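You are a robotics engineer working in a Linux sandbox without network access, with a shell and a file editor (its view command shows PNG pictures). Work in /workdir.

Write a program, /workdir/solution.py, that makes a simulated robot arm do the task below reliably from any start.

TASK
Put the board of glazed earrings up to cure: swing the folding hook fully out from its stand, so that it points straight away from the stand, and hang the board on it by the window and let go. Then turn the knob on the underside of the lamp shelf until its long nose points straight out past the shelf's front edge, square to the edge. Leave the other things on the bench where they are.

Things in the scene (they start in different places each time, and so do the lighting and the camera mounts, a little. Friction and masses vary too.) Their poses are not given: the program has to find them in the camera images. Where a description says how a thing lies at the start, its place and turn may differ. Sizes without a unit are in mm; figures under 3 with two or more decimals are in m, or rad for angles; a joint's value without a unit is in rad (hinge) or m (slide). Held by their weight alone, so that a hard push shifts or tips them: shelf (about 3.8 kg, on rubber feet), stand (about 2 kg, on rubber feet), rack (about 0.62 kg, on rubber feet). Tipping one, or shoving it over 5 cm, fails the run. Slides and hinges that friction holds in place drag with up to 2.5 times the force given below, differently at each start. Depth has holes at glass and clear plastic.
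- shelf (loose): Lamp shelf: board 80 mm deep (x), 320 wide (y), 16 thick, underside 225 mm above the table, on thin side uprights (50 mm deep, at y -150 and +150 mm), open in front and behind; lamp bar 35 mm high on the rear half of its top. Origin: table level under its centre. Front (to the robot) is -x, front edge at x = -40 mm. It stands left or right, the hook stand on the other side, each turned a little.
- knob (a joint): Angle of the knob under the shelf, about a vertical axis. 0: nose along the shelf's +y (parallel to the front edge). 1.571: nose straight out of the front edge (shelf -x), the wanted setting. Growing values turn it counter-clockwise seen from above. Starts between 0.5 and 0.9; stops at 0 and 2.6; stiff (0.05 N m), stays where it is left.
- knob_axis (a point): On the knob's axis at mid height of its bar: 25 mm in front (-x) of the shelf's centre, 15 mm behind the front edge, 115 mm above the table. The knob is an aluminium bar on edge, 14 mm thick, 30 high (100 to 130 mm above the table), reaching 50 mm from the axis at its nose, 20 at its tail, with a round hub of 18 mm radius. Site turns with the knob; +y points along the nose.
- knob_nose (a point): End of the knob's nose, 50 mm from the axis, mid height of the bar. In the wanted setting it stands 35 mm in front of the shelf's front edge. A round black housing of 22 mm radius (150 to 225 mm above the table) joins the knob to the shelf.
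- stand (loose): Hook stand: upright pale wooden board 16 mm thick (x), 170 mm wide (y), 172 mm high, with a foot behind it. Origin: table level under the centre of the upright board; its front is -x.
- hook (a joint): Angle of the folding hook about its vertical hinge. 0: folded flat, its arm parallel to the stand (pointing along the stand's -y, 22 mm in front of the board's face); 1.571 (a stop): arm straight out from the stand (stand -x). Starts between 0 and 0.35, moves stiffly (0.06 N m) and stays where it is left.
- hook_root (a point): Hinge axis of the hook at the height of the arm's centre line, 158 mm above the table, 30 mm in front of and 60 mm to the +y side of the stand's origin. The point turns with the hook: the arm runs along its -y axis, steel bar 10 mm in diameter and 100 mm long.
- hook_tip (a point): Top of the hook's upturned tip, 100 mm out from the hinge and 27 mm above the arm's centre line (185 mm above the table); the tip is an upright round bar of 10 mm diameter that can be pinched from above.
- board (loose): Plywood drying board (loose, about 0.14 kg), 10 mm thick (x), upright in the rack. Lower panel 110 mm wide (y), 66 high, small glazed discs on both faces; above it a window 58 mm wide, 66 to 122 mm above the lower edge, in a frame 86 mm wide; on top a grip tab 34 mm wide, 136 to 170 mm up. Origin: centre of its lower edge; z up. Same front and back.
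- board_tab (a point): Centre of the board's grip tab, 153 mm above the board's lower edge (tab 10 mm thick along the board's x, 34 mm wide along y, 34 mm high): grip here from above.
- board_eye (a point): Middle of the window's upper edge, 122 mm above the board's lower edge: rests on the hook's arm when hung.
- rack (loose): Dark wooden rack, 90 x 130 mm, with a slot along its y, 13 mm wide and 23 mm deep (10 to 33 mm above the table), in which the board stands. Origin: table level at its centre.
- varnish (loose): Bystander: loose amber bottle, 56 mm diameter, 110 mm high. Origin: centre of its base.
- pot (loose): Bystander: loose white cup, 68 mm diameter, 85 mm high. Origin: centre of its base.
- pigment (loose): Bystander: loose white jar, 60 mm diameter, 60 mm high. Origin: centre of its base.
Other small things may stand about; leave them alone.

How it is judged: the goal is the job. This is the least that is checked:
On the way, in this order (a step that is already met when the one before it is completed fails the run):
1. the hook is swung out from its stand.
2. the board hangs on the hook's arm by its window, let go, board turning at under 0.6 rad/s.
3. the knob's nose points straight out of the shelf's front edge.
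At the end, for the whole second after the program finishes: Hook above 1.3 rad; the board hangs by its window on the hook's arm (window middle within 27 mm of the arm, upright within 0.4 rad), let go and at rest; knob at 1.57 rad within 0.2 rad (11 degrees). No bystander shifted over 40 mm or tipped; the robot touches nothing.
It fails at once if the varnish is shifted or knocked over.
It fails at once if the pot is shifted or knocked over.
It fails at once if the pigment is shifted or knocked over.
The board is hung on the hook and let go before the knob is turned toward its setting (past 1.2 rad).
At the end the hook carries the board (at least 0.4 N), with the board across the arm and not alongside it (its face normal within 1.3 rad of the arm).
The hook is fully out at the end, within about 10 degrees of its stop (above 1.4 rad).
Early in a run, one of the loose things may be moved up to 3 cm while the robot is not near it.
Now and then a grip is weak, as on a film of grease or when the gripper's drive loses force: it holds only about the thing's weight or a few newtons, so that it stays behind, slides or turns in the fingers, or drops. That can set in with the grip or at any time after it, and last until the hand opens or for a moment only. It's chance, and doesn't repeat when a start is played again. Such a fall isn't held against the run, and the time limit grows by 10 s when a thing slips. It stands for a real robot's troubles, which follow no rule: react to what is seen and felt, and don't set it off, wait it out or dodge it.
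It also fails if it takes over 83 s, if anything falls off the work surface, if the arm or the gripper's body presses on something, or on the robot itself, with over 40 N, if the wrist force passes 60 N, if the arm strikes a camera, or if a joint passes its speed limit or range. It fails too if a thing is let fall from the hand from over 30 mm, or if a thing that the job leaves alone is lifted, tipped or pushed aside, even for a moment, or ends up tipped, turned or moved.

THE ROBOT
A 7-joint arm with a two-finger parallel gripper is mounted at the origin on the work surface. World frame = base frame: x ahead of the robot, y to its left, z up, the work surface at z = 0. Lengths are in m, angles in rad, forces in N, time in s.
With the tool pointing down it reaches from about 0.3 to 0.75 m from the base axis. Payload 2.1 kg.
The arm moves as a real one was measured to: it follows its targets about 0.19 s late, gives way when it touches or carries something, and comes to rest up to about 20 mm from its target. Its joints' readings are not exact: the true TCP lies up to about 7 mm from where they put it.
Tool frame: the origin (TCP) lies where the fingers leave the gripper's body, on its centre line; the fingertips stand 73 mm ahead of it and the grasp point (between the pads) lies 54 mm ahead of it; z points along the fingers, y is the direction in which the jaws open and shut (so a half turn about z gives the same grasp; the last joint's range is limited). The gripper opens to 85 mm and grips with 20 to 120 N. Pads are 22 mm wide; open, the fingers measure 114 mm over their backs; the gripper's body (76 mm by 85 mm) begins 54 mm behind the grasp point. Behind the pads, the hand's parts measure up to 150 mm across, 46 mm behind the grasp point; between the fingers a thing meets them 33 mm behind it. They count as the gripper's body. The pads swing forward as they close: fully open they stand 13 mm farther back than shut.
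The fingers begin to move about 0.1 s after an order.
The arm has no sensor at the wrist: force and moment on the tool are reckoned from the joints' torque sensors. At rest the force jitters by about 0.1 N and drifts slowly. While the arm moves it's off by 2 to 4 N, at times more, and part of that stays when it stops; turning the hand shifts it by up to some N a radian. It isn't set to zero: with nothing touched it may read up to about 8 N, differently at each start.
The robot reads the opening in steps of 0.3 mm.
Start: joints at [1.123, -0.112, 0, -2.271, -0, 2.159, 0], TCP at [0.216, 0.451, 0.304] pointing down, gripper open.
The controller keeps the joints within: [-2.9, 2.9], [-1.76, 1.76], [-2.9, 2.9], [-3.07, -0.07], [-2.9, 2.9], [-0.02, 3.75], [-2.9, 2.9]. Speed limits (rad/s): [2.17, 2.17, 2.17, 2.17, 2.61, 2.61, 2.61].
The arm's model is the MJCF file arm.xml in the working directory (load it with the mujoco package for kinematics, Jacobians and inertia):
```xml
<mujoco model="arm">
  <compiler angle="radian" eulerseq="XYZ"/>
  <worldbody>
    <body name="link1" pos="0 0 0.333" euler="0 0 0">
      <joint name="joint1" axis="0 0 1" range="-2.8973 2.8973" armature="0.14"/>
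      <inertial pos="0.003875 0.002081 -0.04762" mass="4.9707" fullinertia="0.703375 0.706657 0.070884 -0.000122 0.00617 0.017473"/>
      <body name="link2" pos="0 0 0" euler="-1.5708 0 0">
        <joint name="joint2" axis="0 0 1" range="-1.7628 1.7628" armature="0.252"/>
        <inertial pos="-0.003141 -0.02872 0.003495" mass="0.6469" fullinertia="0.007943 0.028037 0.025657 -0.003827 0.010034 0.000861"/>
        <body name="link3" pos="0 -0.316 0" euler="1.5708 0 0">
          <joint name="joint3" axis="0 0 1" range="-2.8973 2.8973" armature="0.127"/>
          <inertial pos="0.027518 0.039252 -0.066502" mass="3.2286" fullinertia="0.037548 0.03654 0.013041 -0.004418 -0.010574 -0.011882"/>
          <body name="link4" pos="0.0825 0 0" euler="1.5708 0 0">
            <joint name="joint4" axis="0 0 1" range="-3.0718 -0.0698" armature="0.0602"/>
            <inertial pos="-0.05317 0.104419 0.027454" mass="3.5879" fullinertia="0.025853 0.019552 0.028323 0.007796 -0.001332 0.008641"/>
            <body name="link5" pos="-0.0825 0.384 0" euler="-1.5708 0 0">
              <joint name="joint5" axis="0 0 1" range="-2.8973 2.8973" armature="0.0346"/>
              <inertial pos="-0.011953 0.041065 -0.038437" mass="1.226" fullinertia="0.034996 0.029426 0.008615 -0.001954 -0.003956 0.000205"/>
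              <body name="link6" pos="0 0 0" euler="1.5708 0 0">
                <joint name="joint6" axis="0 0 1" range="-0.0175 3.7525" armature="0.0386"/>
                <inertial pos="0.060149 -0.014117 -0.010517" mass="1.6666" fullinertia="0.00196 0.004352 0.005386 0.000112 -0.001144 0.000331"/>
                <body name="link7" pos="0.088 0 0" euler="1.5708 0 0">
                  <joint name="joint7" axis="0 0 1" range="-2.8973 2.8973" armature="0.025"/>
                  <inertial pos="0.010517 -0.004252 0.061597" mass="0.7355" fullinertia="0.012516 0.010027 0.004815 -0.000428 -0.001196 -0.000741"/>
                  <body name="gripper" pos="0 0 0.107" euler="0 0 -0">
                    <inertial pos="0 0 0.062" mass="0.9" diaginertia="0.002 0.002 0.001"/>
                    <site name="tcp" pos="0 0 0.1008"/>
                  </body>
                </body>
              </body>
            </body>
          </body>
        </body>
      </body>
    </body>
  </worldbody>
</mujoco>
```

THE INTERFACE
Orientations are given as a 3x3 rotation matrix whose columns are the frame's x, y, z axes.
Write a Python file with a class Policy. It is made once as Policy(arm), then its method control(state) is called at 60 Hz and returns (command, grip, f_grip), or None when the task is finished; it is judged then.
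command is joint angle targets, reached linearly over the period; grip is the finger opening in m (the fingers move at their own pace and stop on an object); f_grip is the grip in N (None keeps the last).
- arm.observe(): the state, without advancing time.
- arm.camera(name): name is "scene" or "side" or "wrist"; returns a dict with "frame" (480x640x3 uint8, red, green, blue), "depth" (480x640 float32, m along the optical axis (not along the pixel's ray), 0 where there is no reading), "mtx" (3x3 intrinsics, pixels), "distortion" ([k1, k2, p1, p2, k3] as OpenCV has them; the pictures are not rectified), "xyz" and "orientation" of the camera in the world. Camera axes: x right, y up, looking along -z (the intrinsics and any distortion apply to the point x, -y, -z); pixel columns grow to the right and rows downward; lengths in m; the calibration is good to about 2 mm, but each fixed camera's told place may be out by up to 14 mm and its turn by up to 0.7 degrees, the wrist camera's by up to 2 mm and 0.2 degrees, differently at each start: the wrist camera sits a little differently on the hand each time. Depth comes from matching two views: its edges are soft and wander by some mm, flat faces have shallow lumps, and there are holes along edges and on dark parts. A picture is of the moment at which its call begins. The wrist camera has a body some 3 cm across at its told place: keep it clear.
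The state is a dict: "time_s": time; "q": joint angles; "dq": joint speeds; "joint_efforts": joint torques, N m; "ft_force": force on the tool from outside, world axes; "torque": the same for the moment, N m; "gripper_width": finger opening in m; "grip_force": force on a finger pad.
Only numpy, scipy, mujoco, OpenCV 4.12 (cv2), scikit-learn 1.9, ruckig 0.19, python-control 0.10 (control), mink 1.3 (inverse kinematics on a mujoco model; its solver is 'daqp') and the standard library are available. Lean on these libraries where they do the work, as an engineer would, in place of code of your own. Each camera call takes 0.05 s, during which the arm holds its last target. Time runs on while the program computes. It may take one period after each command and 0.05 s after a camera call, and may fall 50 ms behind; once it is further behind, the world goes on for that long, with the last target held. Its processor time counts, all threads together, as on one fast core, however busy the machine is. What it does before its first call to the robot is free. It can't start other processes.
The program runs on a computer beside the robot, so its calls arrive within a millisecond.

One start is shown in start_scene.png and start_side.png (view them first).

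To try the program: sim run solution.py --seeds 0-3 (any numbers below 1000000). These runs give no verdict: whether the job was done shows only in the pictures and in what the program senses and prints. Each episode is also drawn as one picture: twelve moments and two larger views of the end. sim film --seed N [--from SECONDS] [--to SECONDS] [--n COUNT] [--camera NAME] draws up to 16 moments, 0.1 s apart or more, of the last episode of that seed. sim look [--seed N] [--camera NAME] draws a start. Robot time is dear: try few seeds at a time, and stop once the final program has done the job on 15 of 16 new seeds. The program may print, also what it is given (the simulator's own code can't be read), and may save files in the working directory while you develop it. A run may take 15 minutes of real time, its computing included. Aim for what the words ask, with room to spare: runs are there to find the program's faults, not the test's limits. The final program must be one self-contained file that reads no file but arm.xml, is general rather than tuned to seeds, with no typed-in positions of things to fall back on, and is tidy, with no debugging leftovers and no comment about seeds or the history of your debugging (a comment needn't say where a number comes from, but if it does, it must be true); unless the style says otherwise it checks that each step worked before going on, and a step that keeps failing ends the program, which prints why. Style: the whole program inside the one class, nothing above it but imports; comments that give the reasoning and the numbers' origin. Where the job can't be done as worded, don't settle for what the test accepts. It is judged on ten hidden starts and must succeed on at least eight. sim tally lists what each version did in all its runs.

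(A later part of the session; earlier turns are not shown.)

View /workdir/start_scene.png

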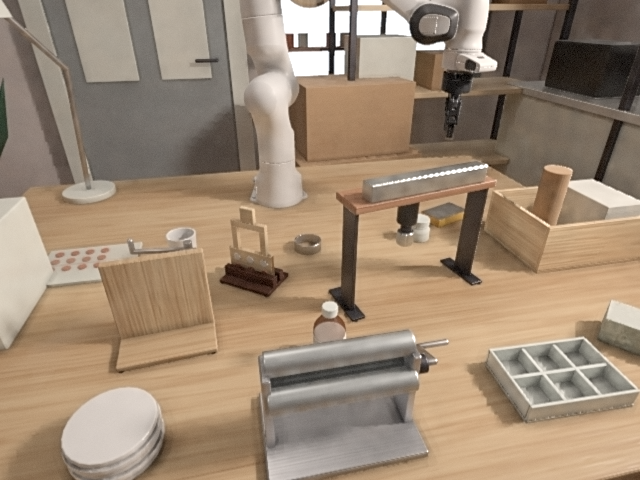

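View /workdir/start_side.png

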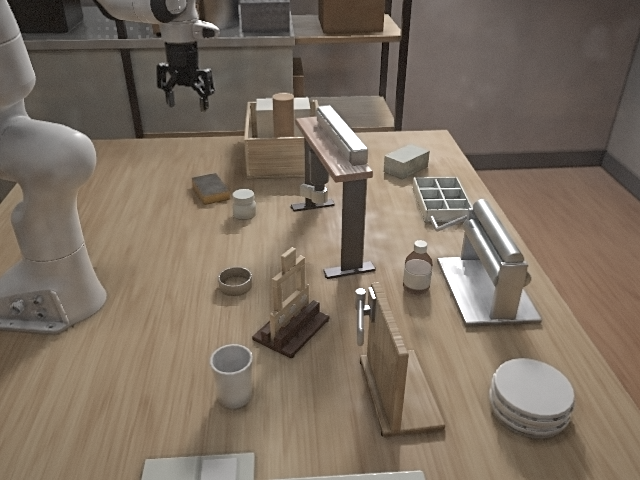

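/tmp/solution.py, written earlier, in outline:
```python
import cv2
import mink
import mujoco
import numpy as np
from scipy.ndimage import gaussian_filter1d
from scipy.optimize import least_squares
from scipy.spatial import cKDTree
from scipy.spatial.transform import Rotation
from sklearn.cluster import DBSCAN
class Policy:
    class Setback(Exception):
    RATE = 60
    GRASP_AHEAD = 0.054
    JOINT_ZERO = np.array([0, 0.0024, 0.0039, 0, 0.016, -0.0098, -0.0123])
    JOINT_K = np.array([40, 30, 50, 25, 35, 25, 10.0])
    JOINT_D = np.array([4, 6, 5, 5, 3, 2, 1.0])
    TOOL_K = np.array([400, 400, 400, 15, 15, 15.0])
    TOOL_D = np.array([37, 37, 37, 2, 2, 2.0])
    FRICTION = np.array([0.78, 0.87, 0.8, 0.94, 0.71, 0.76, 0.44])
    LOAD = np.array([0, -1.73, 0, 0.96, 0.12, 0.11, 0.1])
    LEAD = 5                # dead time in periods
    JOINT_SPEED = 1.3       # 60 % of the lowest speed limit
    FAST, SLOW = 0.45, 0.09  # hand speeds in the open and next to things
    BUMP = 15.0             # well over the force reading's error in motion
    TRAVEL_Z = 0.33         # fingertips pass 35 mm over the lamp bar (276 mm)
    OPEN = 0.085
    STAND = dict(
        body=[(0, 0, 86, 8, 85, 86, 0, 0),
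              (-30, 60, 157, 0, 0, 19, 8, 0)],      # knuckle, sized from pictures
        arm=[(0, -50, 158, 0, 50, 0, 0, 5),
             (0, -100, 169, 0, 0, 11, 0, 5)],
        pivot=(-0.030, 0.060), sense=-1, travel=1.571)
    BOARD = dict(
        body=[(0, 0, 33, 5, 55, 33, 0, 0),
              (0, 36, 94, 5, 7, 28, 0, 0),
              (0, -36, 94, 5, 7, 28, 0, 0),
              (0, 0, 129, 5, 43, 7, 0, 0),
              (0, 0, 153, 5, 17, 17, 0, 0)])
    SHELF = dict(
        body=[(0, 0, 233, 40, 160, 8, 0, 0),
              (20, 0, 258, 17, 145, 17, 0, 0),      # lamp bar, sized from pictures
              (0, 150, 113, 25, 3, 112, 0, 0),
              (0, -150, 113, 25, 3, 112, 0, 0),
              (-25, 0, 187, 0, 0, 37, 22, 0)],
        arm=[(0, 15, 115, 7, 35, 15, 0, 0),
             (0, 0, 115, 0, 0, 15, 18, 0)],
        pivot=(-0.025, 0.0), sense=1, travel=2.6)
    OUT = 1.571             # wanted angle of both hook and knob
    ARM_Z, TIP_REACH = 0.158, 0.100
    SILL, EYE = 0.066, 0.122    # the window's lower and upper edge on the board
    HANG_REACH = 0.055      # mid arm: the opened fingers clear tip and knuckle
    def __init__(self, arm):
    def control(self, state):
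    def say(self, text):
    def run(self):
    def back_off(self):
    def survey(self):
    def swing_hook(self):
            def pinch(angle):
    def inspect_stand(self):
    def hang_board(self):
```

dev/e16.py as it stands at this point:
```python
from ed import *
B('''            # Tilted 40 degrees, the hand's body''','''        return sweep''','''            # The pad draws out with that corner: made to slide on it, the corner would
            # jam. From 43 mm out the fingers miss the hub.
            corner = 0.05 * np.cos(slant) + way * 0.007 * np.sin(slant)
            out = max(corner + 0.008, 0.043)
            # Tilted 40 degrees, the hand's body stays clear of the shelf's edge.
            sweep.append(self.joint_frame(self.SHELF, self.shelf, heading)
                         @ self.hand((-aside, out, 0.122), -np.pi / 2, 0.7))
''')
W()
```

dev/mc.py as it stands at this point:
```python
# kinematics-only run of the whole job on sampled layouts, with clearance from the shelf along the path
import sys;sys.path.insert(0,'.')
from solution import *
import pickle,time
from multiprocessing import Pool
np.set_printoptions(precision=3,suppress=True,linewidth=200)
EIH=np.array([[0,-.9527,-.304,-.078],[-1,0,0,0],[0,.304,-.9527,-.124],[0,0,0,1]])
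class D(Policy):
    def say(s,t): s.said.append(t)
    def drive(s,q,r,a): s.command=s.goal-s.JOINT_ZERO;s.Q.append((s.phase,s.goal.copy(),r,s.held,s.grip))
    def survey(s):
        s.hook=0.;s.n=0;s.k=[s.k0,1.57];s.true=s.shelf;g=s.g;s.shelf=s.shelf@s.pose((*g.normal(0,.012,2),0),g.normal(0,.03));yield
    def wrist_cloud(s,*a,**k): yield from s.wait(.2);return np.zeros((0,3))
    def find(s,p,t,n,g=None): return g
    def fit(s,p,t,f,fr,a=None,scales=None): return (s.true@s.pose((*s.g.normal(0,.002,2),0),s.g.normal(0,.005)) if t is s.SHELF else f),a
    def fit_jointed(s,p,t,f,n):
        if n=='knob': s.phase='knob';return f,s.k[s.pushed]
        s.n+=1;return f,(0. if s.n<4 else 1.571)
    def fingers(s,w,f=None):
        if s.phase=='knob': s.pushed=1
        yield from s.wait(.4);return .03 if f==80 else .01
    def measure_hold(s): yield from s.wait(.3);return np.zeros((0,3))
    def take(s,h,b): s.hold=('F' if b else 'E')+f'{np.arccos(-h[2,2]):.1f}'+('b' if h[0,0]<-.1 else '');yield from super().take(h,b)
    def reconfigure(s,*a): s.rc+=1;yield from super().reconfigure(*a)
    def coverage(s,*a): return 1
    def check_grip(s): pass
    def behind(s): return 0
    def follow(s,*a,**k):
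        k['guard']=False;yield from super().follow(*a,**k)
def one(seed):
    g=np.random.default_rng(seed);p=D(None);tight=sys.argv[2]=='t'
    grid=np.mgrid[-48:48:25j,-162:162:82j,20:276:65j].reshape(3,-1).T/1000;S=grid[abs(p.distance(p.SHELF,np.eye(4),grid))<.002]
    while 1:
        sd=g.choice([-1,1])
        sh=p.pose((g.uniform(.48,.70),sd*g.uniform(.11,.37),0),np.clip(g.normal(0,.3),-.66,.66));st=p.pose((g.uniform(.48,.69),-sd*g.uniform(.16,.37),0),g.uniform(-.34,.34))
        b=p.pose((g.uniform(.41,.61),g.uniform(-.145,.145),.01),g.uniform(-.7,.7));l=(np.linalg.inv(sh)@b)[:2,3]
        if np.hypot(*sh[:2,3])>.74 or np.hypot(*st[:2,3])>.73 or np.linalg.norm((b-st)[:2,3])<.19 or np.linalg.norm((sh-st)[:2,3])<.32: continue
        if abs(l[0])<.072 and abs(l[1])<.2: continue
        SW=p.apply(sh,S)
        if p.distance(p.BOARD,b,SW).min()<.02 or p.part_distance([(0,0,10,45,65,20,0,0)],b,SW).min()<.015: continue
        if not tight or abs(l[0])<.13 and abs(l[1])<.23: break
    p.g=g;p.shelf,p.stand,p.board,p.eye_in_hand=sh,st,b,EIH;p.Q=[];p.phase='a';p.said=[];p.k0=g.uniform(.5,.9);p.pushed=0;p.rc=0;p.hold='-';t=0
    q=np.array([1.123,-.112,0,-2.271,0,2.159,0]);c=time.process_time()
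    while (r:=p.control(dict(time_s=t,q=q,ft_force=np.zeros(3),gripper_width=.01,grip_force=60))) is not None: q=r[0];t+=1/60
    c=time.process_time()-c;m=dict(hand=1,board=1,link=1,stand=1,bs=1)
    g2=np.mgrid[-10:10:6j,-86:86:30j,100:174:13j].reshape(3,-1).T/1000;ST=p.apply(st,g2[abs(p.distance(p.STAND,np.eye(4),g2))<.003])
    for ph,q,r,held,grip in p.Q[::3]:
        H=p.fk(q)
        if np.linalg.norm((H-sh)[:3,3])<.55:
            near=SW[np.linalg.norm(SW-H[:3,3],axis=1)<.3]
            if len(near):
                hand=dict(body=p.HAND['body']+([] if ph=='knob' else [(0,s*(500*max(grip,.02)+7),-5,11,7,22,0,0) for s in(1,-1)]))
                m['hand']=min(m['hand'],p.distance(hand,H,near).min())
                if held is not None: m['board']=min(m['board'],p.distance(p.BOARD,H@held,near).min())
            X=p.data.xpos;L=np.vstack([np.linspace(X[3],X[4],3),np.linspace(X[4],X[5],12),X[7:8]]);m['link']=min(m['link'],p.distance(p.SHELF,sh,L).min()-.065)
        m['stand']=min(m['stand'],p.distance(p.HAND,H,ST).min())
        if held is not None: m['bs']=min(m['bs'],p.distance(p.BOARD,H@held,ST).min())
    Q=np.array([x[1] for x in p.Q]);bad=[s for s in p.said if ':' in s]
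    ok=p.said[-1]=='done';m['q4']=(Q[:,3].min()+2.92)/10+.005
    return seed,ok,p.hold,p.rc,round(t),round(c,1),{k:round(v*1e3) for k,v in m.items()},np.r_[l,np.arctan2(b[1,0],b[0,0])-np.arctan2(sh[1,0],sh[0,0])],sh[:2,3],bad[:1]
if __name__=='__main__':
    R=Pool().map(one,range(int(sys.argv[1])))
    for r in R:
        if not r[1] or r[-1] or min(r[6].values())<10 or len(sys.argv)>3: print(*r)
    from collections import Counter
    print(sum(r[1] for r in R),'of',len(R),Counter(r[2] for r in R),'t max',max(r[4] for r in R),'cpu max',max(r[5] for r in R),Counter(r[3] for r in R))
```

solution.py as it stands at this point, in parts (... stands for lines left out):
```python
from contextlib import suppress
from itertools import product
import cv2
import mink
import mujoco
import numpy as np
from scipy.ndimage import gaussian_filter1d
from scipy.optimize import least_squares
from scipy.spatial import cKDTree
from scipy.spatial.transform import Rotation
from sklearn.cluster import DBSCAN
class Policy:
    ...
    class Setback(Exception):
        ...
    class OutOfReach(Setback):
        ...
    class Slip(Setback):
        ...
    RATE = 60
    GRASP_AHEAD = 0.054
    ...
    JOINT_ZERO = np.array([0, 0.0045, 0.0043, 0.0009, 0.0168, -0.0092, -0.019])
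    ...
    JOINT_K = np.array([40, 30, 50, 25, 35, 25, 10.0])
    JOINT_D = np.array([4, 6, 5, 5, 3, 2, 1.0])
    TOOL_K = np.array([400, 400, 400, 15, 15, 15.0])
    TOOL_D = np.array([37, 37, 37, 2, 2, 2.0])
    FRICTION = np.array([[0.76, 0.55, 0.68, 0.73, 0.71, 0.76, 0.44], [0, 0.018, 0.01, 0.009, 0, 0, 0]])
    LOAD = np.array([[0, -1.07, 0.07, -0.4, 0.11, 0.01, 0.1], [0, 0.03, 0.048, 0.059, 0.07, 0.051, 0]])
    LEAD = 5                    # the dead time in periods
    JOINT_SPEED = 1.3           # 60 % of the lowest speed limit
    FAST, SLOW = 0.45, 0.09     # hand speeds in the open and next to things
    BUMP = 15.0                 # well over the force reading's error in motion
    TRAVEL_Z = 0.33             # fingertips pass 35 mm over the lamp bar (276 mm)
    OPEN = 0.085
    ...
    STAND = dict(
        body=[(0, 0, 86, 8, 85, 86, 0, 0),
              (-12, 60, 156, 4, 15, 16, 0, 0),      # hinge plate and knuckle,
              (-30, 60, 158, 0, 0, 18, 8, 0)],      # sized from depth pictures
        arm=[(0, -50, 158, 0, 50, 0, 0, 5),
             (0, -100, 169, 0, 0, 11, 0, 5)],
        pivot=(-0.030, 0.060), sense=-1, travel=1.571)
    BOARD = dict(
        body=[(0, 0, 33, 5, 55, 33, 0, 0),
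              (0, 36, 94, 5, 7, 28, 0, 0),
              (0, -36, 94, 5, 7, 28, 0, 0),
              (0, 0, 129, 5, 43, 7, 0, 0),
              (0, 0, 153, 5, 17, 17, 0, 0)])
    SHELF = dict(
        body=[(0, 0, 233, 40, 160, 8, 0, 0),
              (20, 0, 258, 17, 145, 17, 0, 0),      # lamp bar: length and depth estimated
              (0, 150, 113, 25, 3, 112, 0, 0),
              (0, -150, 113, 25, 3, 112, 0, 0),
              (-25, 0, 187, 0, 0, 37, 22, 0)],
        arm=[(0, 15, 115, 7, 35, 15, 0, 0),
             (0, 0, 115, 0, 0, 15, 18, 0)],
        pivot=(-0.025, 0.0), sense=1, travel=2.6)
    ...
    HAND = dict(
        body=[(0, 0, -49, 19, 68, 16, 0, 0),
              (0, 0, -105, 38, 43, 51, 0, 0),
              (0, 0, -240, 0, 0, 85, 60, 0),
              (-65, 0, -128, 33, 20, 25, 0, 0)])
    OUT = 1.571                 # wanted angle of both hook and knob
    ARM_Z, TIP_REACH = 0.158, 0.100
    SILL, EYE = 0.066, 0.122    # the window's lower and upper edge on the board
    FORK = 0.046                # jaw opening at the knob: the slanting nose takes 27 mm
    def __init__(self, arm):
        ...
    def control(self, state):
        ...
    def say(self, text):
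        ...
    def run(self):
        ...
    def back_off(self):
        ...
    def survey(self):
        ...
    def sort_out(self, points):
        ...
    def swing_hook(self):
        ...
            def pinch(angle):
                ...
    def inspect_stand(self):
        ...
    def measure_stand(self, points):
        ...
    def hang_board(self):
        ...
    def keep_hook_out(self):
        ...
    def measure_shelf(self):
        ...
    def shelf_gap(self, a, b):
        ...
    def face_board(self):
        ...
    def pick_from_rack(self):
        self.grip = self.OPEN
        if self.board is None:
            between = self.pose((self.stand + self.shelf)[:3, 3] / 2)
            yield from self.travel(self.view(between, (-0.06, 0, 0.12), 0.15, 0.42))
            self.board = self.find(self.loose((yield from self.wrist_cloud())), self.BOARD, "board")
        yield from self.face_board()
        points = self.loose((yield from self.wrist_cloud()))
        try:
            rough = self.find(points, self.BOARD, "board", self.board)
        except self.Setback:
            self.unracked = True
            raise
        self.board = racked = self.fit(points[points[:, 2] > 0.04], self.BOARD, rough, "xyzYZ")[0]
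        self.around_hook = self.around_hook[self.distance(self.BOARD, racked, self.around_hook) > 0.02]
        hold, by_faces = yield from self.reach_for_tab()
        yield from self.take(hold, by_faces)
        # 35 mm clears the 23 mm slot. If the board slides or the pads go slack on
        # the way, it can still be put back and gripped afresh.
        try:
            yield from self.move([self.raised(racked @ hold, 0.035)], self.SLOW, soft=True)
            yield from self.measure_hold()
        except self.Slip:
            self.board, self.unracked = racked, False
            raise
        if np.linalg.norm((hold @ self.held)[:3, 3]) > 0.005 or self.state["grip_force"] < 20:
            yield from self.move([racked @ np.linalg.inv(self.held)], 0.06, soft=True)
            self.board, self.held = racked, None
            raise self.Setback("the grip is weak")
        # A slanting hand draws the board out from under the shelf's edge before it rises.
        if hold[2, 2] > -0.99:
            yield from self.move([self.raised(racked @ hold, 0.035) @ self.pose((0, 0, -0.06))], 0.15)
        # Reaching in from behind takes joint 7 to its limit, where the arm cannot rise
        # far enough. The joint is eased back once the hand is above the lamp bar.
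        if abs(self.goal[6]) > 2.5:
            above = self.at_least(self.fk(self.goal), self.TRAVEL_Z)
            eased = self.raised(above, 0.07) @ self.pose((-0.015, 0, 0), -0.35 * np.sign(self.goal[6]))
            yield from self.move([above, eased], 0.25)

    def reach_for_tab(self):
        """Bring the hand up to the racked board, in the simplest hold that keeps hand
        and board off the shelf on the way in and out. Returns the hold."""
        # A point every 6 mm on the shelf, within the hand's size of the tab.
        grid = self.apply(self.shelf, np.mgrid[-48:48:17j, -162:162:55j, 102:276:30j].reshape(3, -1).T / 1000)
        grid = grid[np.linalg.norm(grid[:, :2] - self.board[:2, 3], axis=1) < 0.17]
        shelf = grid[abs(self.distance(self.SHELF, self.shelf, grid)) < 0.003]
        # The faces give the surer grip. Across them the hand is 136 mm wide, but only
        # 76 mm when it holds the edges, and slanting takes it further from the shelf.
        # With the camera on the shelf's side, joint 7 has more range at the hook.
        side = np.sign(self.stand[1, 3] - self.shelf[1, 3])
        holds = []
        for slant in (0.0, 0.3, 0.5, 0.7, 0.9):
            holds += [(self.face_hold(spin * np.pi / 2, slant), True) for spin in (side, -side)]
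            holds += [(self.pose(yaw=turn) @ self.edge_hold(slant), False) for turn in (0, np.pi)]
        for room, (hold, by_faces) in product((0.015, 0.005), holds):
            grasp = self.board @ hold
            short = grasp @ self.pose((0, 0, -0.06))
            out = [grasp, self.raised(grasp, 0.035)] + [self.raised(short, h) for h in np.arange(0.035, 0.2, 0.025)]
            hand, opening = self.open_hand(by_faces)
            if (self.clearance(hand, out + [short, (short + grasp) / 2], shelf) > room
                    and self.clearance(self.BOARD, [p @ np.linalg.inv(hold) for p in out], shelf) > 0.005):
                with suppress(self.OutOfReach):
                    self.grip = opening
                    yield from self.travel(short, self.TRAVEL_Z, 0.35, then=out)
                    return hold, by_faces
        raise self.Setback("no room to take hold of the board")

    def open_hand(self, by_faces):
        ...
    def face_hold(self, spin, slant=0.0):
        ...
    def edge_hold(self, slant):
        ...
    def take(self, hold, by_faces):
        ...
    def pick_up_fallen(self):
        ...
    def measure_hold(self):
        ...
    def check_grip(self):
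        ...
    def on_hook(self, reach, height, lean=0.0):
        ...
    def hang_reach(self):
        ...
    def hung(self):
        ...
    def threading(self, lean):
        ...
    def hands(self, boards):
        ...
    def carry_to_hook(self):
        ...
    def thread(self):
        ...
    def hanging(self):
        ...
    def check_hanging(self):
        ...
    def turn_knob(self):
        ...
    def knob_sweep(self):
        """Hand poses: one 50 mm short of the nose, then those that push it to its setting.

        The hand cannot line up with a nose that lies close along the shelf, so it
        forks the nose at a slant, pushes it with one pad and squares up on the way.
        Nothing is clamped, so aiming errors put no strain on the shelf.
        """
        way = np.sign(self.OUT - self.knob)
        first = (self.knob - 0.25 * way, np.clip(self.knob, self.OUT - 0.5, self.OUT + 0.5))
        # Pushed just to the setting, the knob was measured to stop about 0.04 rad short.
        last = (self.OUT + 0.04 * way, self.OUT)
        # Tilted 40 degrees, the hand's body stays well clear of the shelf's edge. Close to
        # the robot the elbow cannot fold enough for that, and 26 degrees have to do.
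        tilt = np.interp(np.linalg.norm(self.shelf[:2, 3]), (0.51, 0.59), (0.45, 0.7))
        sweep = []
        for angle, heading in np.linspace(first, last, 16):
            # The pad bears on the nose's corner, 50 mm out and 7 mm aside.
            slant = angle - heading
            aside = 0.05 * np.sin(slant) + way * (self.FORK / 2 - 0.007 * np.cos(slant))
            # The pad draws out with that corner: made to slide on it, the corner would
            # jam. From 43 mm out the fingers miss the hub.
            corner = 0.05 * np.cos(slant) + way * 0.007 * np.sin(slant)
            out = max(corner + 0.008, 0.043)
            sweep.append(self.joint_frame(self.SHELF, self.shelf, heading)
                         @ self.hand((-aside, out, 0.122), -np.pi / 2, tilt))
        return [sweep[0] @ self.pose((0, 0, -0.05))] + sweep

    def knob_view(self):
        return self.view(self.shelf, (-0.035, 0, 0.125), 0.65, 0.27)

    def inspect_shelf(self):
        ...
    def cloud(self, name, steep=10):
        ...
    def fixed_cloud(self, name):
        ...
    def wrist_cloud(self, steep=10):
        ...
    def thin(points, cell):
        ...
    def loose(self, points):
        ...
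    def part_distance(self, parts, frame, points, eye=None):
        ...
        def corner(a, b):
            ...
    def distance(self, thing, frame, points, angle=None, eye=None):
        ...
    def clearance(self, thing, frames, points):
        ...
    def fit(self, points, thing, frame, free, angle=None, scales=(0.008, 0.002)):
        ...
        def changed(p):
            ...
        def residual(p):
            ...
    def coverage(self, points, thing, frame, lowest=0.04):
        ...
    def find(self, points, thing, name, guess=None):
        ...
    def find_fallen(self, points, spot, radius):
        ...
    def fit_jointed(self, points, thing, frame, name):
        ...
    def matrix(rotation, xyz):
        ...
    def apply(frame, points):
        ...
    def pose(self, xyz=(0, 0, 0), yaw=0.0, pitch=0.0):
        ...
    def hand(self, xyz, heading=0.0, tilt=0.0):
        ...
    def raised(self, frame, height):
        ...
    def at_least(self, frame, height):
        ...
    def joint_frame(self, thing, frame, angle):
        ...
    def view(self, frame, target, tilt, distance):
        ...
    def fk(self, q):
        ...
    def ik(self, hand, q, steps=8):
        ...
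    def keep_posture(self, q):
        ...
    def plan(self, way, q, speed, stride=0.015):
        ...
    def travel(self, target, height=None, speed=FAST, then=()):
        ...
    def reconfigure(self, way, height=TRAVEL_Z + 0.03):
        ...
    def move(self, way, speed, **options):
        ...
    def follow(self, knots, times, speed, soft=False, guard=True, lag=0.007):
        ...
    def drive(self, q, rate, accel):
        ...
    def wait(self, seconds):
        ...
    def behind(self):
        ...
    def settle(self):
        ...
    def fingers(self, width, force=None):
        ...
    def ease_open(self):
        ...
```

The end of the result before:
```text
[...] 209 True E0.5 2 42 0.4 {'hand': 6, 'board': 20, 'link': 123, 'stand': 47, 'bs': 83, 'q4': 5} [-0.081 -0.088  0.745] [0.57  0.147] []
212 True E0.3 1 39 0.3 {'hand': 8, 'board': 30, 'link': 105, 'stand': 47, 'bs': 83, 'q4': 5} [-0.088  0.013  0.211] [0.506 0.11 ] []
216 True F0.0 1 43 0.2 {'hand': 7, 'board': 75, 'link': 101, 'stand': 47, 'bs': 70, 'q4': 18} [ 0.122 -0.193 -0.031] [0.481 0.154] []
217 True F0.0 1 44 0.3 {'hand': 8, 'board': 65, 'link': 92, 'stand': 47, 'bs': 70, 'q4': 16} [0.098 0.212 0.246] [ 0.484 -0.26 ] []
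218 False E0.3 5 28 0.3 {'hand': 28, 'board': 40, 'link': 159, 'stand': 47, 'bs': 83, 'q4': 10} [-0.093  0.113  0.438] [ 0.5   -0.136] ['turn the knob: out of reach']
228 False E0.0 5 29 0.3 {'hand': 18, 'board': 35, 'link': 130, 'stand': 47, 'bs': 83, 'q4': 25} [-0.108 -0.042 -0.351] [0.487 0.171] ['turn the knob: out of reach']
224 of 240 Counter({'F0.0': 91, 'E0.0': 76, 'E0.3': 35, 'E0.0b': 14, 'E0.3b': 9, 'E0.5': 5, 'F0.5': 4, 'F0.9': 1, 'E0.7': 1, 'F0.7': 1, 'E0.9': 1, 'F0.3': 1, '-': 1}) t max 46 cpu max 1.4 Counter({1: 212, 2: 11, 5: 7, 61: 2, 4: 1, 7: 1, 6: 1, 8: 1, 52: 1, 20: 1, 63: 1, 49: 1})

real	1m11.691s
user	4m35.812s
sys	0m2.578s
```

```bash
cd /workdir && python - <<'E'
import sys;sys.path.insert(0,'.')
from solution import *
import pickle,glob
np.set_printoptions(precision=2,suppress=True,linewidth=200)
p=Policy(None)
for q4 in(-2.7,-2.8,-2.92,-3.0,-3.07):
    p.fk(np.array([0,0,0,q4,0,2,0]));print(q4,np.linalg.norm(p.data.xpos[5]-[0,0,.333]).round(3))
for f in sorted(glob.glob('data/ep_*')):
    ev,log=pickle.load(open(f,'rb'));Q=np.array([l[0]['q'] for l in log]);i=Q[:,3].argmin();H=p.fk(Q[i])
    if Q[i,3]<-2.72: print(f,round(log[i][0]['time_s'],1),'of',round(log[-1][0]['time_s'],1),Q[i],H[:3,3],p.data.xpos[5],p.data.xpos[7])
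p.eye_in_hand=np.array([[0,-.9527,-.304,-.078],[-1,0,0,0],[0,.304,-.9527,-.124],[0,0,0,1]])
for r in(.48,.5,.52,.55,.58,.62):
    p.shelf=p.pose((r,0,0));o=[]
    for t,d in((.65,.27),(.5,.27),(.4,.27),(.3,.27),(.4,.25)):
        h=p.view(p.shelf,(-.035,0,.125),t,d);q=p.ik(h,np.array([0,-.5,0,-2.5,0,2.5,0]),30);o.append(f'{q[3]:.2f}({abs(p.fk(q)-h).max()*1e3:.0f})')
    for t in(.7,.55,.45,.38):
        h=p.shelf@p.hand((-.085,0,.122),0,t);q=p.ik(h,np.array([0,-.5,0,-2.5,0,2.5,0]),30);o.append(f'|{q[3]:.2f}({abs(p.fk(q)-h).max()*1e3:.0f})')
        h=h@p.pose((0,0,-.05));q=p.ik(h,np.array([0,-.5,0,-2.5,0,2.5,0]),30);o.append(f'{q[3]:.2f}({abs(p.fk(q)-h).max()*1e3:.0f})')
    print(r,*o)
E
```

```text
-2.7 0.321
-2.8 0.289
-2.92 0.251
-3.0 0.225
-3.07 0.202
data/ep_1.pk 45.9 of 46.9 [-0.75 -0.91  1.41 -2.72  1.96  2.42 -1.45] [0.43 0.24 0.18] [0.23 0.21 0.37] [0.29 0.14 0.38]
data/ep_10.pk 33.7 of 57.7 [ 1.91 -0.68 -1.15 -2.79 -1.87  2.21  2.01] [0.36 0.29 0.19] [0.22 0.19 0.39] [0.18 0.26 0.37]
data/ep_12.pk 23.8 of 52.7 [ 0.17 -1.09  0.02 -2.85 -0.02  1.92  0.2 ] [0.28 0.05 0.32] [0.15 0.03 0.56] [0.23 0.05 0.58]
data/ep_16.pk 43.6 of 71.8 [-0.36 -1.19  1.38 -2.99  1.51  2.22  2.56] [0.3  0.17 0.13] [0.14 0.18 0.35] [0.22 0.15 0.38]
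data/ep_17.pk 41.7 of 48.9 [ 0.73 -0.47  0.22 -2.96 -2.03  2.2   2.63] [0.37 0.25 0.27] [0.13 0.19 0.4 ] [0.12 0.23 0.32]
data/ep_18.pk 21.3 of 39.9 [-0.27 -0.68 -0.58 -2.92  0.46  2.8  -2.8 ] [ 0.34 -0.26  0.25] [ 0.14 -0.18  0.43] [ 0.17 -0.26  0.45]
data/ep_2.pk 37.6 of 37.8 [-1.69 -0.85  1.14 -2.73  1.62  2.32 -1.44] [ 0.41 -0.25  0.23] [ 0.27 -0.12  0.43] [ 0.26 -0.21  0.44]
data/ep_3.pk 20.4 of 40.8 [-0.73 -0.6  -0.01 -2.83  0.51  2.6   0.59] [ 0.34 -0.26  0.27] [ 0.18 -0.16  0.47] [ 0.21 -0.24  0.5 ]
data/ep_5.pk 30.5 of 49.3 [-0.72 -0.67 -0.   -2.94  0.6   2.61  0.45] [ 0.32 -0.23  0.24] [ 0.16 -0.14  0.45] [ 0.19 -0.22  0.47]
data/ep_6.pk 32.0 of 38.2 [-1.57 -0.73  1.32 -2.77  1.97  2.54 -1.58] [ 0.42 -0.2   0.17] [ 0.29 -0.06  0.37] [ 0.26 -0.15  0.37]
0.48 -2.92(96) -2.92(74) -2.92(18) -2.83(0) -2.92(11) |-2.92(105) -2.87(1) |-2.92(25) -2.88(1) |-2.92(1) -2.92(37) |-2.92(47) -2.92(71)
0.5 -2.92(47) -2.92(48) -2.90(0) -2.78(0) -2.89(0) |-2.92(83) -2.81(2) |-2.92(8) -2.81(1) |-2.92(35) -2.92(3) |-2.92(19) -2.92(41)
0.52 -2.75(6) -2.92(22) -2.85(0) -2.72(0) -2.83(0) |-2.92(36) -2.92(62) |-2.92(24) -2.92(4) |-2.92(10) -2.92(38) |-2.90(0) -2.92(12)
0.55 -2.92(2) -2.88(0) -2.76(0) -2.64(0) -2.74(0) |-2.92(22) -2.92(33) |-2.91(0) -2.92(27) |-2.85(0) -2.92(0) |-2.81(0) -2.86(0)
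0.58 -2.92(14) -2.80(0) -2.68(0) -2.55(0) -2.65(0) |-2.86(10) -2.92(19) |-2.81(0) -2.90(0) |-2.76(0) -2.82(0) |-2.72(0) -2.76(0)
0.62 -2.84(0) -2.68(0) -2.55(0) -2.42(0) -2.53(0) |-2.75(0) -2.87(0) |-2.69(0) -2.78(0) |-2.63(0) -2.70(0) |-2.59(0) -2.64(0)
```

```bash
cd /workdir && python - <<'E'
import sys;sys.path.insert(0,'.')
src=open('solution.py').read().replace("tilt = np.interp(np.linalg.norm(self.shelf[:2, 3]), (0.51, 0.59), (0.45, 0.7))","tilt=self.tt")
exec(src)
p=Policy(None);p.shelf=np.eye(4)
grid=np.mgrid[-48:48:49j,-162:162:163j,100:276:89j].reshape(3,-1).T/1000;S=grid[abs(p.distance(p.SHELF,np.eye(4),grid))<.001]
for p.tt in(.7,.6,.5,.45,.4,.35):
  for p.knob in(.5,.9):
    sw=p.knob_sweep();F=[(0,s*30,-5,11,7,22,0,0) for s in(1,-1)]
    print(p.tt,p.knob,[round(1e3*min(p.part_distance([b],h,S).min() for h in sw)) for b in p.HAND['body']+F])
E
```

```text
0.7 0.5 [27, 21, 59, 96, 23, 34]
0.7 0.9 [35, 32, 71, 108, 33, 34]
0.6 0.5 [20, 13, 50, 87, 22, 34]
0.6 0.9 [31, 25, 62, 100, 32, 34]
0.5 0.5 [11, 5, 44, 78, 21, 33]
0.5 0.9 [23, 17, 54, 91, 32, 33]
0.45 0.5 [6, 0, 41, 73, 20, 33]
0.45 0.9 [19, 13, 50, 87, 31, 33]
0.4 0.5 [2, -3, 38, 69, 19, 32]
0.4 0.9 [15, 9, 47, 82, 31, 32]
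0.35 0.5 [-2, -6, 37, 64, 18, 30]
0.35 0.9 [10, 5, 44, 78, 30, 32]
```

```bash
cd /workdir && cat > dev/t_k2.py <<'E'
import sys;sys.path.insert(0,'.')
src=open('solution.py').read().replace("tilt = np.interp(np.linalg.norm(self.shelf[:2, 3]), (0.51, 0.59), (0.45, 0.7))","tilt=self.tt").replace("self.OUT - 0.5, self.OUT + 0.5","self.OUT - self.ho, self.OUT + self.ho").replace("0.125), 0.65, 0.27","0.125), self.vt, 0.27").replace("out, 0.122)","out, self.zz)")
exec(src)
from multiprocessing import Pool
p=Policy(None);p.eye_in_hand=np.array([[0,-.9527,-.304,-.078],[-1,0,0,0],[0,.304,-.9527,-.124],[0,0,0,1]]);p.follow=lambda k,*a:(setattr(p,'goal',k[-1]),iter(()))[1]
grid=np.mgrid[-48:48:49j,-162:162:163j,100:276:89j].reshape(3,-1).T/1000;S=grid[abs(p.distance(p.SHELF,np.eye(4),grid))<.001]
def f(a):
    p.tt,p.ho,p.vt,p.zz=a;p.shelf=np.eye(4);p.knob=.5;c=round(1e3*min(p.distance(p.HAND,h,S).min() for h in p.knob_sweep()));o=[]
    for r in(.485,.5,.52,.55):
        g=np.random.default_rng(0);n=0
        for i in range(12):
            y=g.choice([-1,1])*g.uniform(.11,.2);p.shelf=p.pose((np.sqrt(r*r-y*y),y,0),g.normal(0,.3));p.goal=np.array([-np.sign(y)*.5,0,0,-2.2,0,2.3,0]);p.keep_posture(p.goal)
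            try: list(p.reconfigure([p.knob_view()]+p.knob_sweep()[::4]+[p.knob_view()]));p.plan(p.knob_sweep(),p.goal,.2);n+=1
            except p.OutOfReach: pass
        o.append(n)
    return a,c,o
for r in Pool().map(f,[(.7,.5,.65,.122),(.7,.5,.35,.122),(.55,.4,.35,.122),(.55,.4,.5,.122),(.5,.35,.35,.118),(.45,.3,.35,.118),(.45,.3,.45,.118),(.4,.25,.35,.118),(.4,.3,.35,.114),(.35,.25,.3,.114),(.6,.4,.4,.122),(.35,.2,.35,.118)]): print(r)
E
export OMP_NUM_THREADS=1 OPENBLAS_NUM_THREADS=1;python dev/t_k2.py
```

```text
((0.7, 0.5, 0.65, 0.122), 21, [6, 8, 9, 12])
((0.7, 0.5, 0.35, 0.122), 21, [12, 12, 12, 12])
((0.55, 0.4, 0.35, 0.122), 15, [9, 12, 12, 12])
((0.55, 0.4, 0.5, 0.122), 15, [6, 12, 12, 12])
((0.5, 0.35, 0.35, 0.118), 13, [11, 12, 12, 12])
((0.45, 0.3, 0.35, 0.118), 10, [12, 12, 12, 12])
((0.45, 0.3, 0.45, 0.118), 10, [12, 12, 12, 12])
((0.4, 0.25, 0.35, 0.118), 7, [12, 12, 12, 12])
((0.4, 0.3, 0.35, 0.114), 7, [12, 12, 12, 12])
((0.35, 0.25, 0.3, 0.114), 4, [12, 12, 12, 12])
((0.6, 0.4, 0.4, 0.122), 19, [12, 12, 12, 12])
((0.35, 0.2, 0.35, 0.118), 4, [12, 12, 12, 12])
```

```bash
cd /workdir && python - <<'E'
exec(open('dev/ed.py').read())
B("        # Tilted 40 degrees, the hand's body stays well","        sweep = []","")
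R("            sweep.append(self.joint","            # Tilted 40 degrees, the hand's body stays clear of the shelf's edge.\n            sweep.append(self.joint")
R("-np.pi / 2, tilt))","-np.pi / 2, 0.7))")
R("        return self.view(self.shelf, (-0.035, 0, 0.125), 0.65, 0.27)","""        # Close to the robot the elbow cannot fold enough for a low view.
        tilt = np.interp(np.linalg.norm(self.shelf[:2, 3]), (0.52, 0.6), (0.35, 0.65))
        return self.view(self.shelf, (-0.035, 0, 0.125), tilt, 0.27)""")
W()
E
python - <<'E'
import sys;sys.path.insert(0,'.')
from solution import *
import pickle
np.set_printoptions(precision=2,suppress=True,linewidth=200)
p=Policy(None)
ev,log=pickle.load(open('data/ep_17.pk','rb'))
for l in log[-600::30]+log[-1:]:
    q=l[0]['q'];H=p.fk(q);print(round(l[0]['time_s'],1),q,H[:3,3],H[:3,2],p.data.xpos[5],l[0]['ft_force'])
E
ls pics | grep _17
```

```text
37.9 [ 0.11  0.18  0.97 -1.6  -0.54  1.6  -0.61] [0.4  0.43 0.41] [ 0.29 -0.25 -0.92] [0.28 0.42 0.67] [ 2.    0.53 -2.51]
38.4 [ 0.25 -0.07  0.77 -1.91 -0.82  1.81  0.04] [0.43 0.39 0.44] [ 0.65 -0.36 -0.67] [0.23 0.4  0.62] [ 2.89  0.04 -2.93]
38.9 [ 0.39 -0.32  0.57 -2.21 -1.11  2.01  0.69] [0.44 0.33 0.47] [ 0.86 -0.32 -0.39] [0.19 0.33 0.59] [ 5.33  0.47 -0.29]
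39.4 [ 0.53 -0.57  0.37 -2.52 -1.4   2.22  1.33] [0.42 0.28 0.48] [ 0.96 -0.19 -0.21] [0.16 0.25 0.56] [ 5.43  1.01 -1.83]
39.9 [ 0.67 -0.8   0.18 -2.82 -1.69  2.41  1.98] [0.38 0.25 0.43] [ 0.98  0.02 -0.18] [0.13 0.17 0.52] [5.39 0.78 0.58]
40.4 [ 0.7  -0.77  0.16 -2.92 -1.83  2.41  2.25] [0.37 0.25 0.37] [ 0.98  0.06 -0.18] [0.13 0.16 0.48] [ 5.03 -1.05  0.31]
41.1 [ 0.7  -0.73  0.17 -2.92 -1.87  2.38  2.31] [0.37 0.25 0.36] [ 0.98  0.06 -0.18] [0.13 0.17 0.47] [6.42 0.02 1.33]
41.6 [ 0.73 -0.5   0.22 -2.96 -2.02  2.22  2.6 ] [0.37 0.25 0.28] [ 0.98  0.06 -0.18] [0.13 0.19 0.4 ] [ 4.56  1.12 -1.01]
42.1 [ 0.74 -0.34  0.23 -2.95 -2.07  2.11  2.74] [0.37 0.25 0.24] [ 0.98  0.06 -0.19] [0.13 0.2  0.37] [ 4.99  1.91 -0.74]
42.8 [ 0.73 -0.31  0.21 -2.93 -2.1   2.11  2.75] [0.38 0.25 0.24] [ 0.98  0.06 -0.18] [0.14 0.2  0.37] [ 4.85  0.17 -0.15]
43.3 [ 0.69 -0.23  0.16 -2.86 -2.21  2.12  2.77] [0.42 0.25 0.24] [ 0.98  0.06 -0.18] [0.18 0.2  0.37] [ 6.41 -1.24 -0.68]
43.8 [ 0.65 -0.16  0.11 -2.78 -2.29  2.14  2.78] [0.45 0.25 0.24] [ 0.98  0.06 -0.18] [0.21 0.2  0.37] [ 6.58 -1.05  0.87]
44.7 [ 0.65 -0.16  0.11 -2.78 -2.29  2.14  2.78] [0.45 0.25 0.24] [ 0.98  0.06 -0.18] [0.21 0.2  0.37] [ 4.9   0.2  -1.39]
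45.2 [ 0.63 -0.36  0.09 -2.78 -2.24  2.26  2.64] [0.45 0.25 0.31] [ 0.99  0.06 -0.15] [0.21 0.19 0.42] [ 5.46 -0.72  5.59]
45.7 [ 0.65 -0.15  0.11 -2.76 -2.3   2.14  2.78] [0.46 0.25 0.24] [ 0.98  0.06 -0.18] [0.22 0.21 0.37] [5.98 0.13 0.82]
46.3 [ 0.65 -0.17  0.11 -2.78 -2.29  2.15  2.77] [0.45 0.25 0.24] [ 0.98  0.06 -0.18] [0.21 0.2  0.37] [ 6.41  0.92 -2.94]
46.8 [ 0.65 -0.24  0.11 -2.8  -2.28  2.17  2.74] [0.45 0.25 0.26] [ 0.99  0.06 -0.16] [0.21 0.2  0.38] [-0.21 -5.06  2.45]
47.3 [ 0.66 -0.14  0.11 -2.78 -2.29  2.15  2.79] [0.45 0.25 0.23] [ 0.98  0.07 -0.2 ] [0.21 0.21 0.36] [ 4.8  0.6 -5.3]
47.9 [ 0.64 -0.2   0.1  -2.78 -2.26  2.23  2.73] [0.45 0.25 0.24] [ 0.97  0.05 -0.23] [0.22 0.2  0.38] [  7.44  -1.02 -21.08]
48.4 [ 0.68 -0.17  0.13 -2.78 -2.3   2.17  2.81] [0.44 0.27 0.24] [ 0.97  0.12 -0.19] [0.2  0.21 0.37] [-0.99  4.2  -3.79]
48.9 [ 0.66 -0.15  0.12 -2.77 -2.3   2.14  2.79] [0.45 0.26 0.24] [ 0.98  0.08 -0.18] [0.21 0.21 0.37] [ 1.4   6.89 -3.51]
film_57_17.png
film_60_17.png
part_3_17.png
```

```bash
cd /workdir && python - <<'E'
import sys;sys.path.insert(0,'.')
from solution import *
np.set_printoptions(precision=2,suppress=True,linewidth=200)
p=Policy(None);p.follow=lambda k,*a:(setattr(p,'goal',k[-1]),iter(()))[1]
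p.shelf=p.pose((.521,.193,0),-.227);p.board=p.pose((.586,.137,.01),.705)
grid=np.mgrid[-48:48:49j,-162:162:163j,100:276:89j].reshape(3,-1).T/1000;S=p.apply(p.shelf,grid[abs(p.distance(p.SHELF,np.eye(4),grid))<.001]);S=S[::3]
for sl in(0,.3,.5,.7,.9,1.1,1.3):
  for n,hold,bf in[('F+',p.face_hold(np.pi/2,sl),1),('F-',p.face_hold(-np.pi/2,sl),1),('E',p.edge_hold(sl),0),('Eb',p.pose(yaw=np.pi)@p.edge_hold(sl),0)]:
    g=p.board@hold;short=g@p.pose((0,0,-.06));out=[g,p.raised(g,.035)]+[p.raised(short,h) for h in np.arange(.035,.2,.025)];hand,_=p.open_hand(bf)
    c=[round(1e3*p.clearance(hand,[o],S)) for o in [short]+out];b=round(1e3*p.clearance(p.BOARD,[o@np.linalg.inv(hold) for o in out],S))
    if max(c[1],0)==0: continue
    r=[]
    for th in(out[:3],out[:5],out):
        p.goal=np.array([0,0,0,-2,0,2,0.]);p.keep_posture(p.goal)
        try: list(p.travel(short,.33,.35,then=th));r.append(p.goal.copy())
        except p.OutOfReach: r.append(None)
    print(n,sl,c,b,[x is not None for x in r],r[0])
E
```

```text
F+ 0.5 [21, 7, 0, 26, 28, 34, 51, 72, 93, 116] 12 [True, True, True] [ 0.02  0.49  0.02 -1.54  0.38  1.7  -2.35]
Eb 0.5 [10, 1, -3, 21, 22, 34, 52, 73, 96, 119] 6 [False, False, False] None
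F+ 0.7 [34, 17, 5, 32, 34, 38, 53, 70, 90, 111] 20 [True, True, True] [-0.03  0.66 -0.01 -1.33  0.5   1.49 -2.4 ]
Eb 0.7 [21, 6, 1, 27, 27, 37, 52, 71, 92, 116] 12 [False, False, False] None
F+ 0.9 [45, 26, 9, 38, 40, 42, 53, 68, 86, 106] 25 [True, True, True] [-0.08  0.86 -0.03 -1.09  0.62  1.27 -2.4 ]
Eb 0.9 [30, 14, 4, 31, 32, 38, 50, 67, 88, 111] 17 [False, False, False] None
F+ 1.1 [56, 36, 14, 43, 45, 46, 54, 64, 81, 100] 25 [False, False, False] None
Eb 1.1 [37, 23, 6, 34, 36, 39, 47, 62, 82, 104] 21 [False, False, False] None
F+ 1.3 [65, 43, 19, 48, 48, 49, 53, 61, 75, 94] 25 [False, False, False] None
Eb 1.3 [45, 31, 9, 37, 39, 40, 44, 55, 74, 95] 23 [False, False, False] None
```

```bash
cd /workdir && python - <<'E'
exec(open('dev/ed.py').read())
B("        # A slanting hand draws","    def reach_for_tab",'''        if not by_faces or hold[2, 2] > -0.99:
            yield from self.leave_shelf()

    def leave_shelf(self):
        """Draw the board back along the fingers, out from under the shelf's edge."""
        back = self.fk(self.goal) @ self.pose((0, 0, -0.06))
        yield from self.move([back], 0.15)
        # Reaching in from behind, the arm is too stretched and joint 7 too near its limit
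        # to rise far enough. So above the lamp bar the hand straightens and turns back.
        if (np.linalg.inv(self.shelf) @ back)[0, 3] > 0:
            above, spin = self.at_least(back, self.TRAVEL_Z), self.goal[6]
            heading = np.arctan2(back[1, 0], back[0, 0]) + spin - np.clip(spin, -2.45, 2.45)
            yield from self.move([above, self.hand(above[:3, 3] + (0, 0, 0.07), heading)], 0.2)

''')
W()
E
sed -i "s/;m\['q4'\]=(Q\[:,3\].min()+2.92)\/10+.005//; s/min(r\[6\].values())<10/min(r[6].values())<7/" dev/mc.py
python - <<'E'
s=open('/workdir/dev/mc.py').read()
s=s.replace("                m['hand']=min(m['hand'],p.distance(hand,H,near).min())","                d=p.distance(hand,H,near).min()\n                if d<m['hand']: m['hand']=d;wh=(ph,round(i/20,1),held is not None,H[2,3].round(2))").replace("for ph,q,r,held,grip in p.Q[::3]:","wh=0\n    for i,(ph,q,r,held,grip) in enumerate(p.Q[::3]):").replace("sh[:2,3],bad[:1]","sh[:2,3],wh,bad[:1]")
open('/workdir/dev/mc.py','w').write(s)
E
export OMP_NUM_THREADS=1 OPENBLAS_NUM_THREADS=1; python dev/mc.py 240 t; python dev/mc.py 400 n
```

```text
12 True E0.0b 2 44 0.3 {'hand': 17, 'board': 43, 'link': 83, 'stand': 47, 'bs': 83} [ 0.089  0.174 -0.052] [ 0.522 -0.112] ('a', 19.5, True, np.float64(0.17)) ['hang the board: out of reach']
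23 True E0.0b 2 48 0.4 {'hand': 22, 'board': 36, 'link': 91, 'stand': 47, 'bs': 83} [ 0.118 -0.083  0.777] [0.482 0.12 ] ('a', 22.6, True, np.float64(0.2)) ['turn the knob: out of reach']
54 True F0.0 1 41 0.2 {'hand': 4, 'board': -4, 'link': 126, 'stand': 47, 'bs': 70} [-0.11  -0.218 -0.166] [0.489 0.118] ('a', 8.6, False, np.float64(0.19)) []
59 True F0.0 1 42 0.3 {'hand': 23, 'board': 45, 'link': 85, 'stand': 47, 'bs': 70} [ 0.124 -0.135  0.739] [0.483 0.127] ('a', 18.9, False, np.float64(0.16)) ['turn the knob: out of reach']
192 False - 20 21 1.3 {'hand': 40, 'board': 1000, 'link': 214, 'stand': 47, 'bs': 1000} [ 0.081 -0.05   0.93 ] [0.514 0.152] ('a', 15.8, False, np.float64(0.34)) ['hang the board: no room to take hold of the board']
209 True E0.5 2 42 0.4 {'hand': 6, 'board': 20, 'link': 124, 'stand': 47, 'bs': 83} [-0.081 -0.088  0.745] [0.57  0.147] ('a', 19.5, True, np.float64(0.19)) []
239 of 240 Counter({'F0.0': 91, 'E0.0': 76, 'E0.3': 35, 'E0.0b': 14, 'E0.3b': 9, 'E0.5': 5, 'F0.5': 4, 'F0.9': 1, 'E0.7': 1, 'F0.7': 1, 'E0.9': 1, 'F0.3': 1, '-': 1}) t max 51 cpu max 1.3 Counter({1: 220, 2: 14, 4: 2, 3: 1, 8: 1, 5: 1, 20: 1})
260 False - 40 21 2.8 {'hand': 42, 'board': 1000, 'link': 246, 'stand': 47, 'bs': 1000} [ 0.079 -0.069  0.171] [0.509 0.199] ('a', 16.4, False, np.float64(0.34)) ['hang the board: no room to take hold of the board']
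399 of 400 Counter({'F0.0': 362, 'E0.0': 23, 'E0.3': 6, 'E0.3b': 3, 'E0.0b': 2, 'E0.9': 1, '-': 1, 'F0.9': 1, 'F0.3': 1}) t max 48 cpu max 2.8 Counter({1: 396, 2: 2, 40: 1, 5: 1})
```

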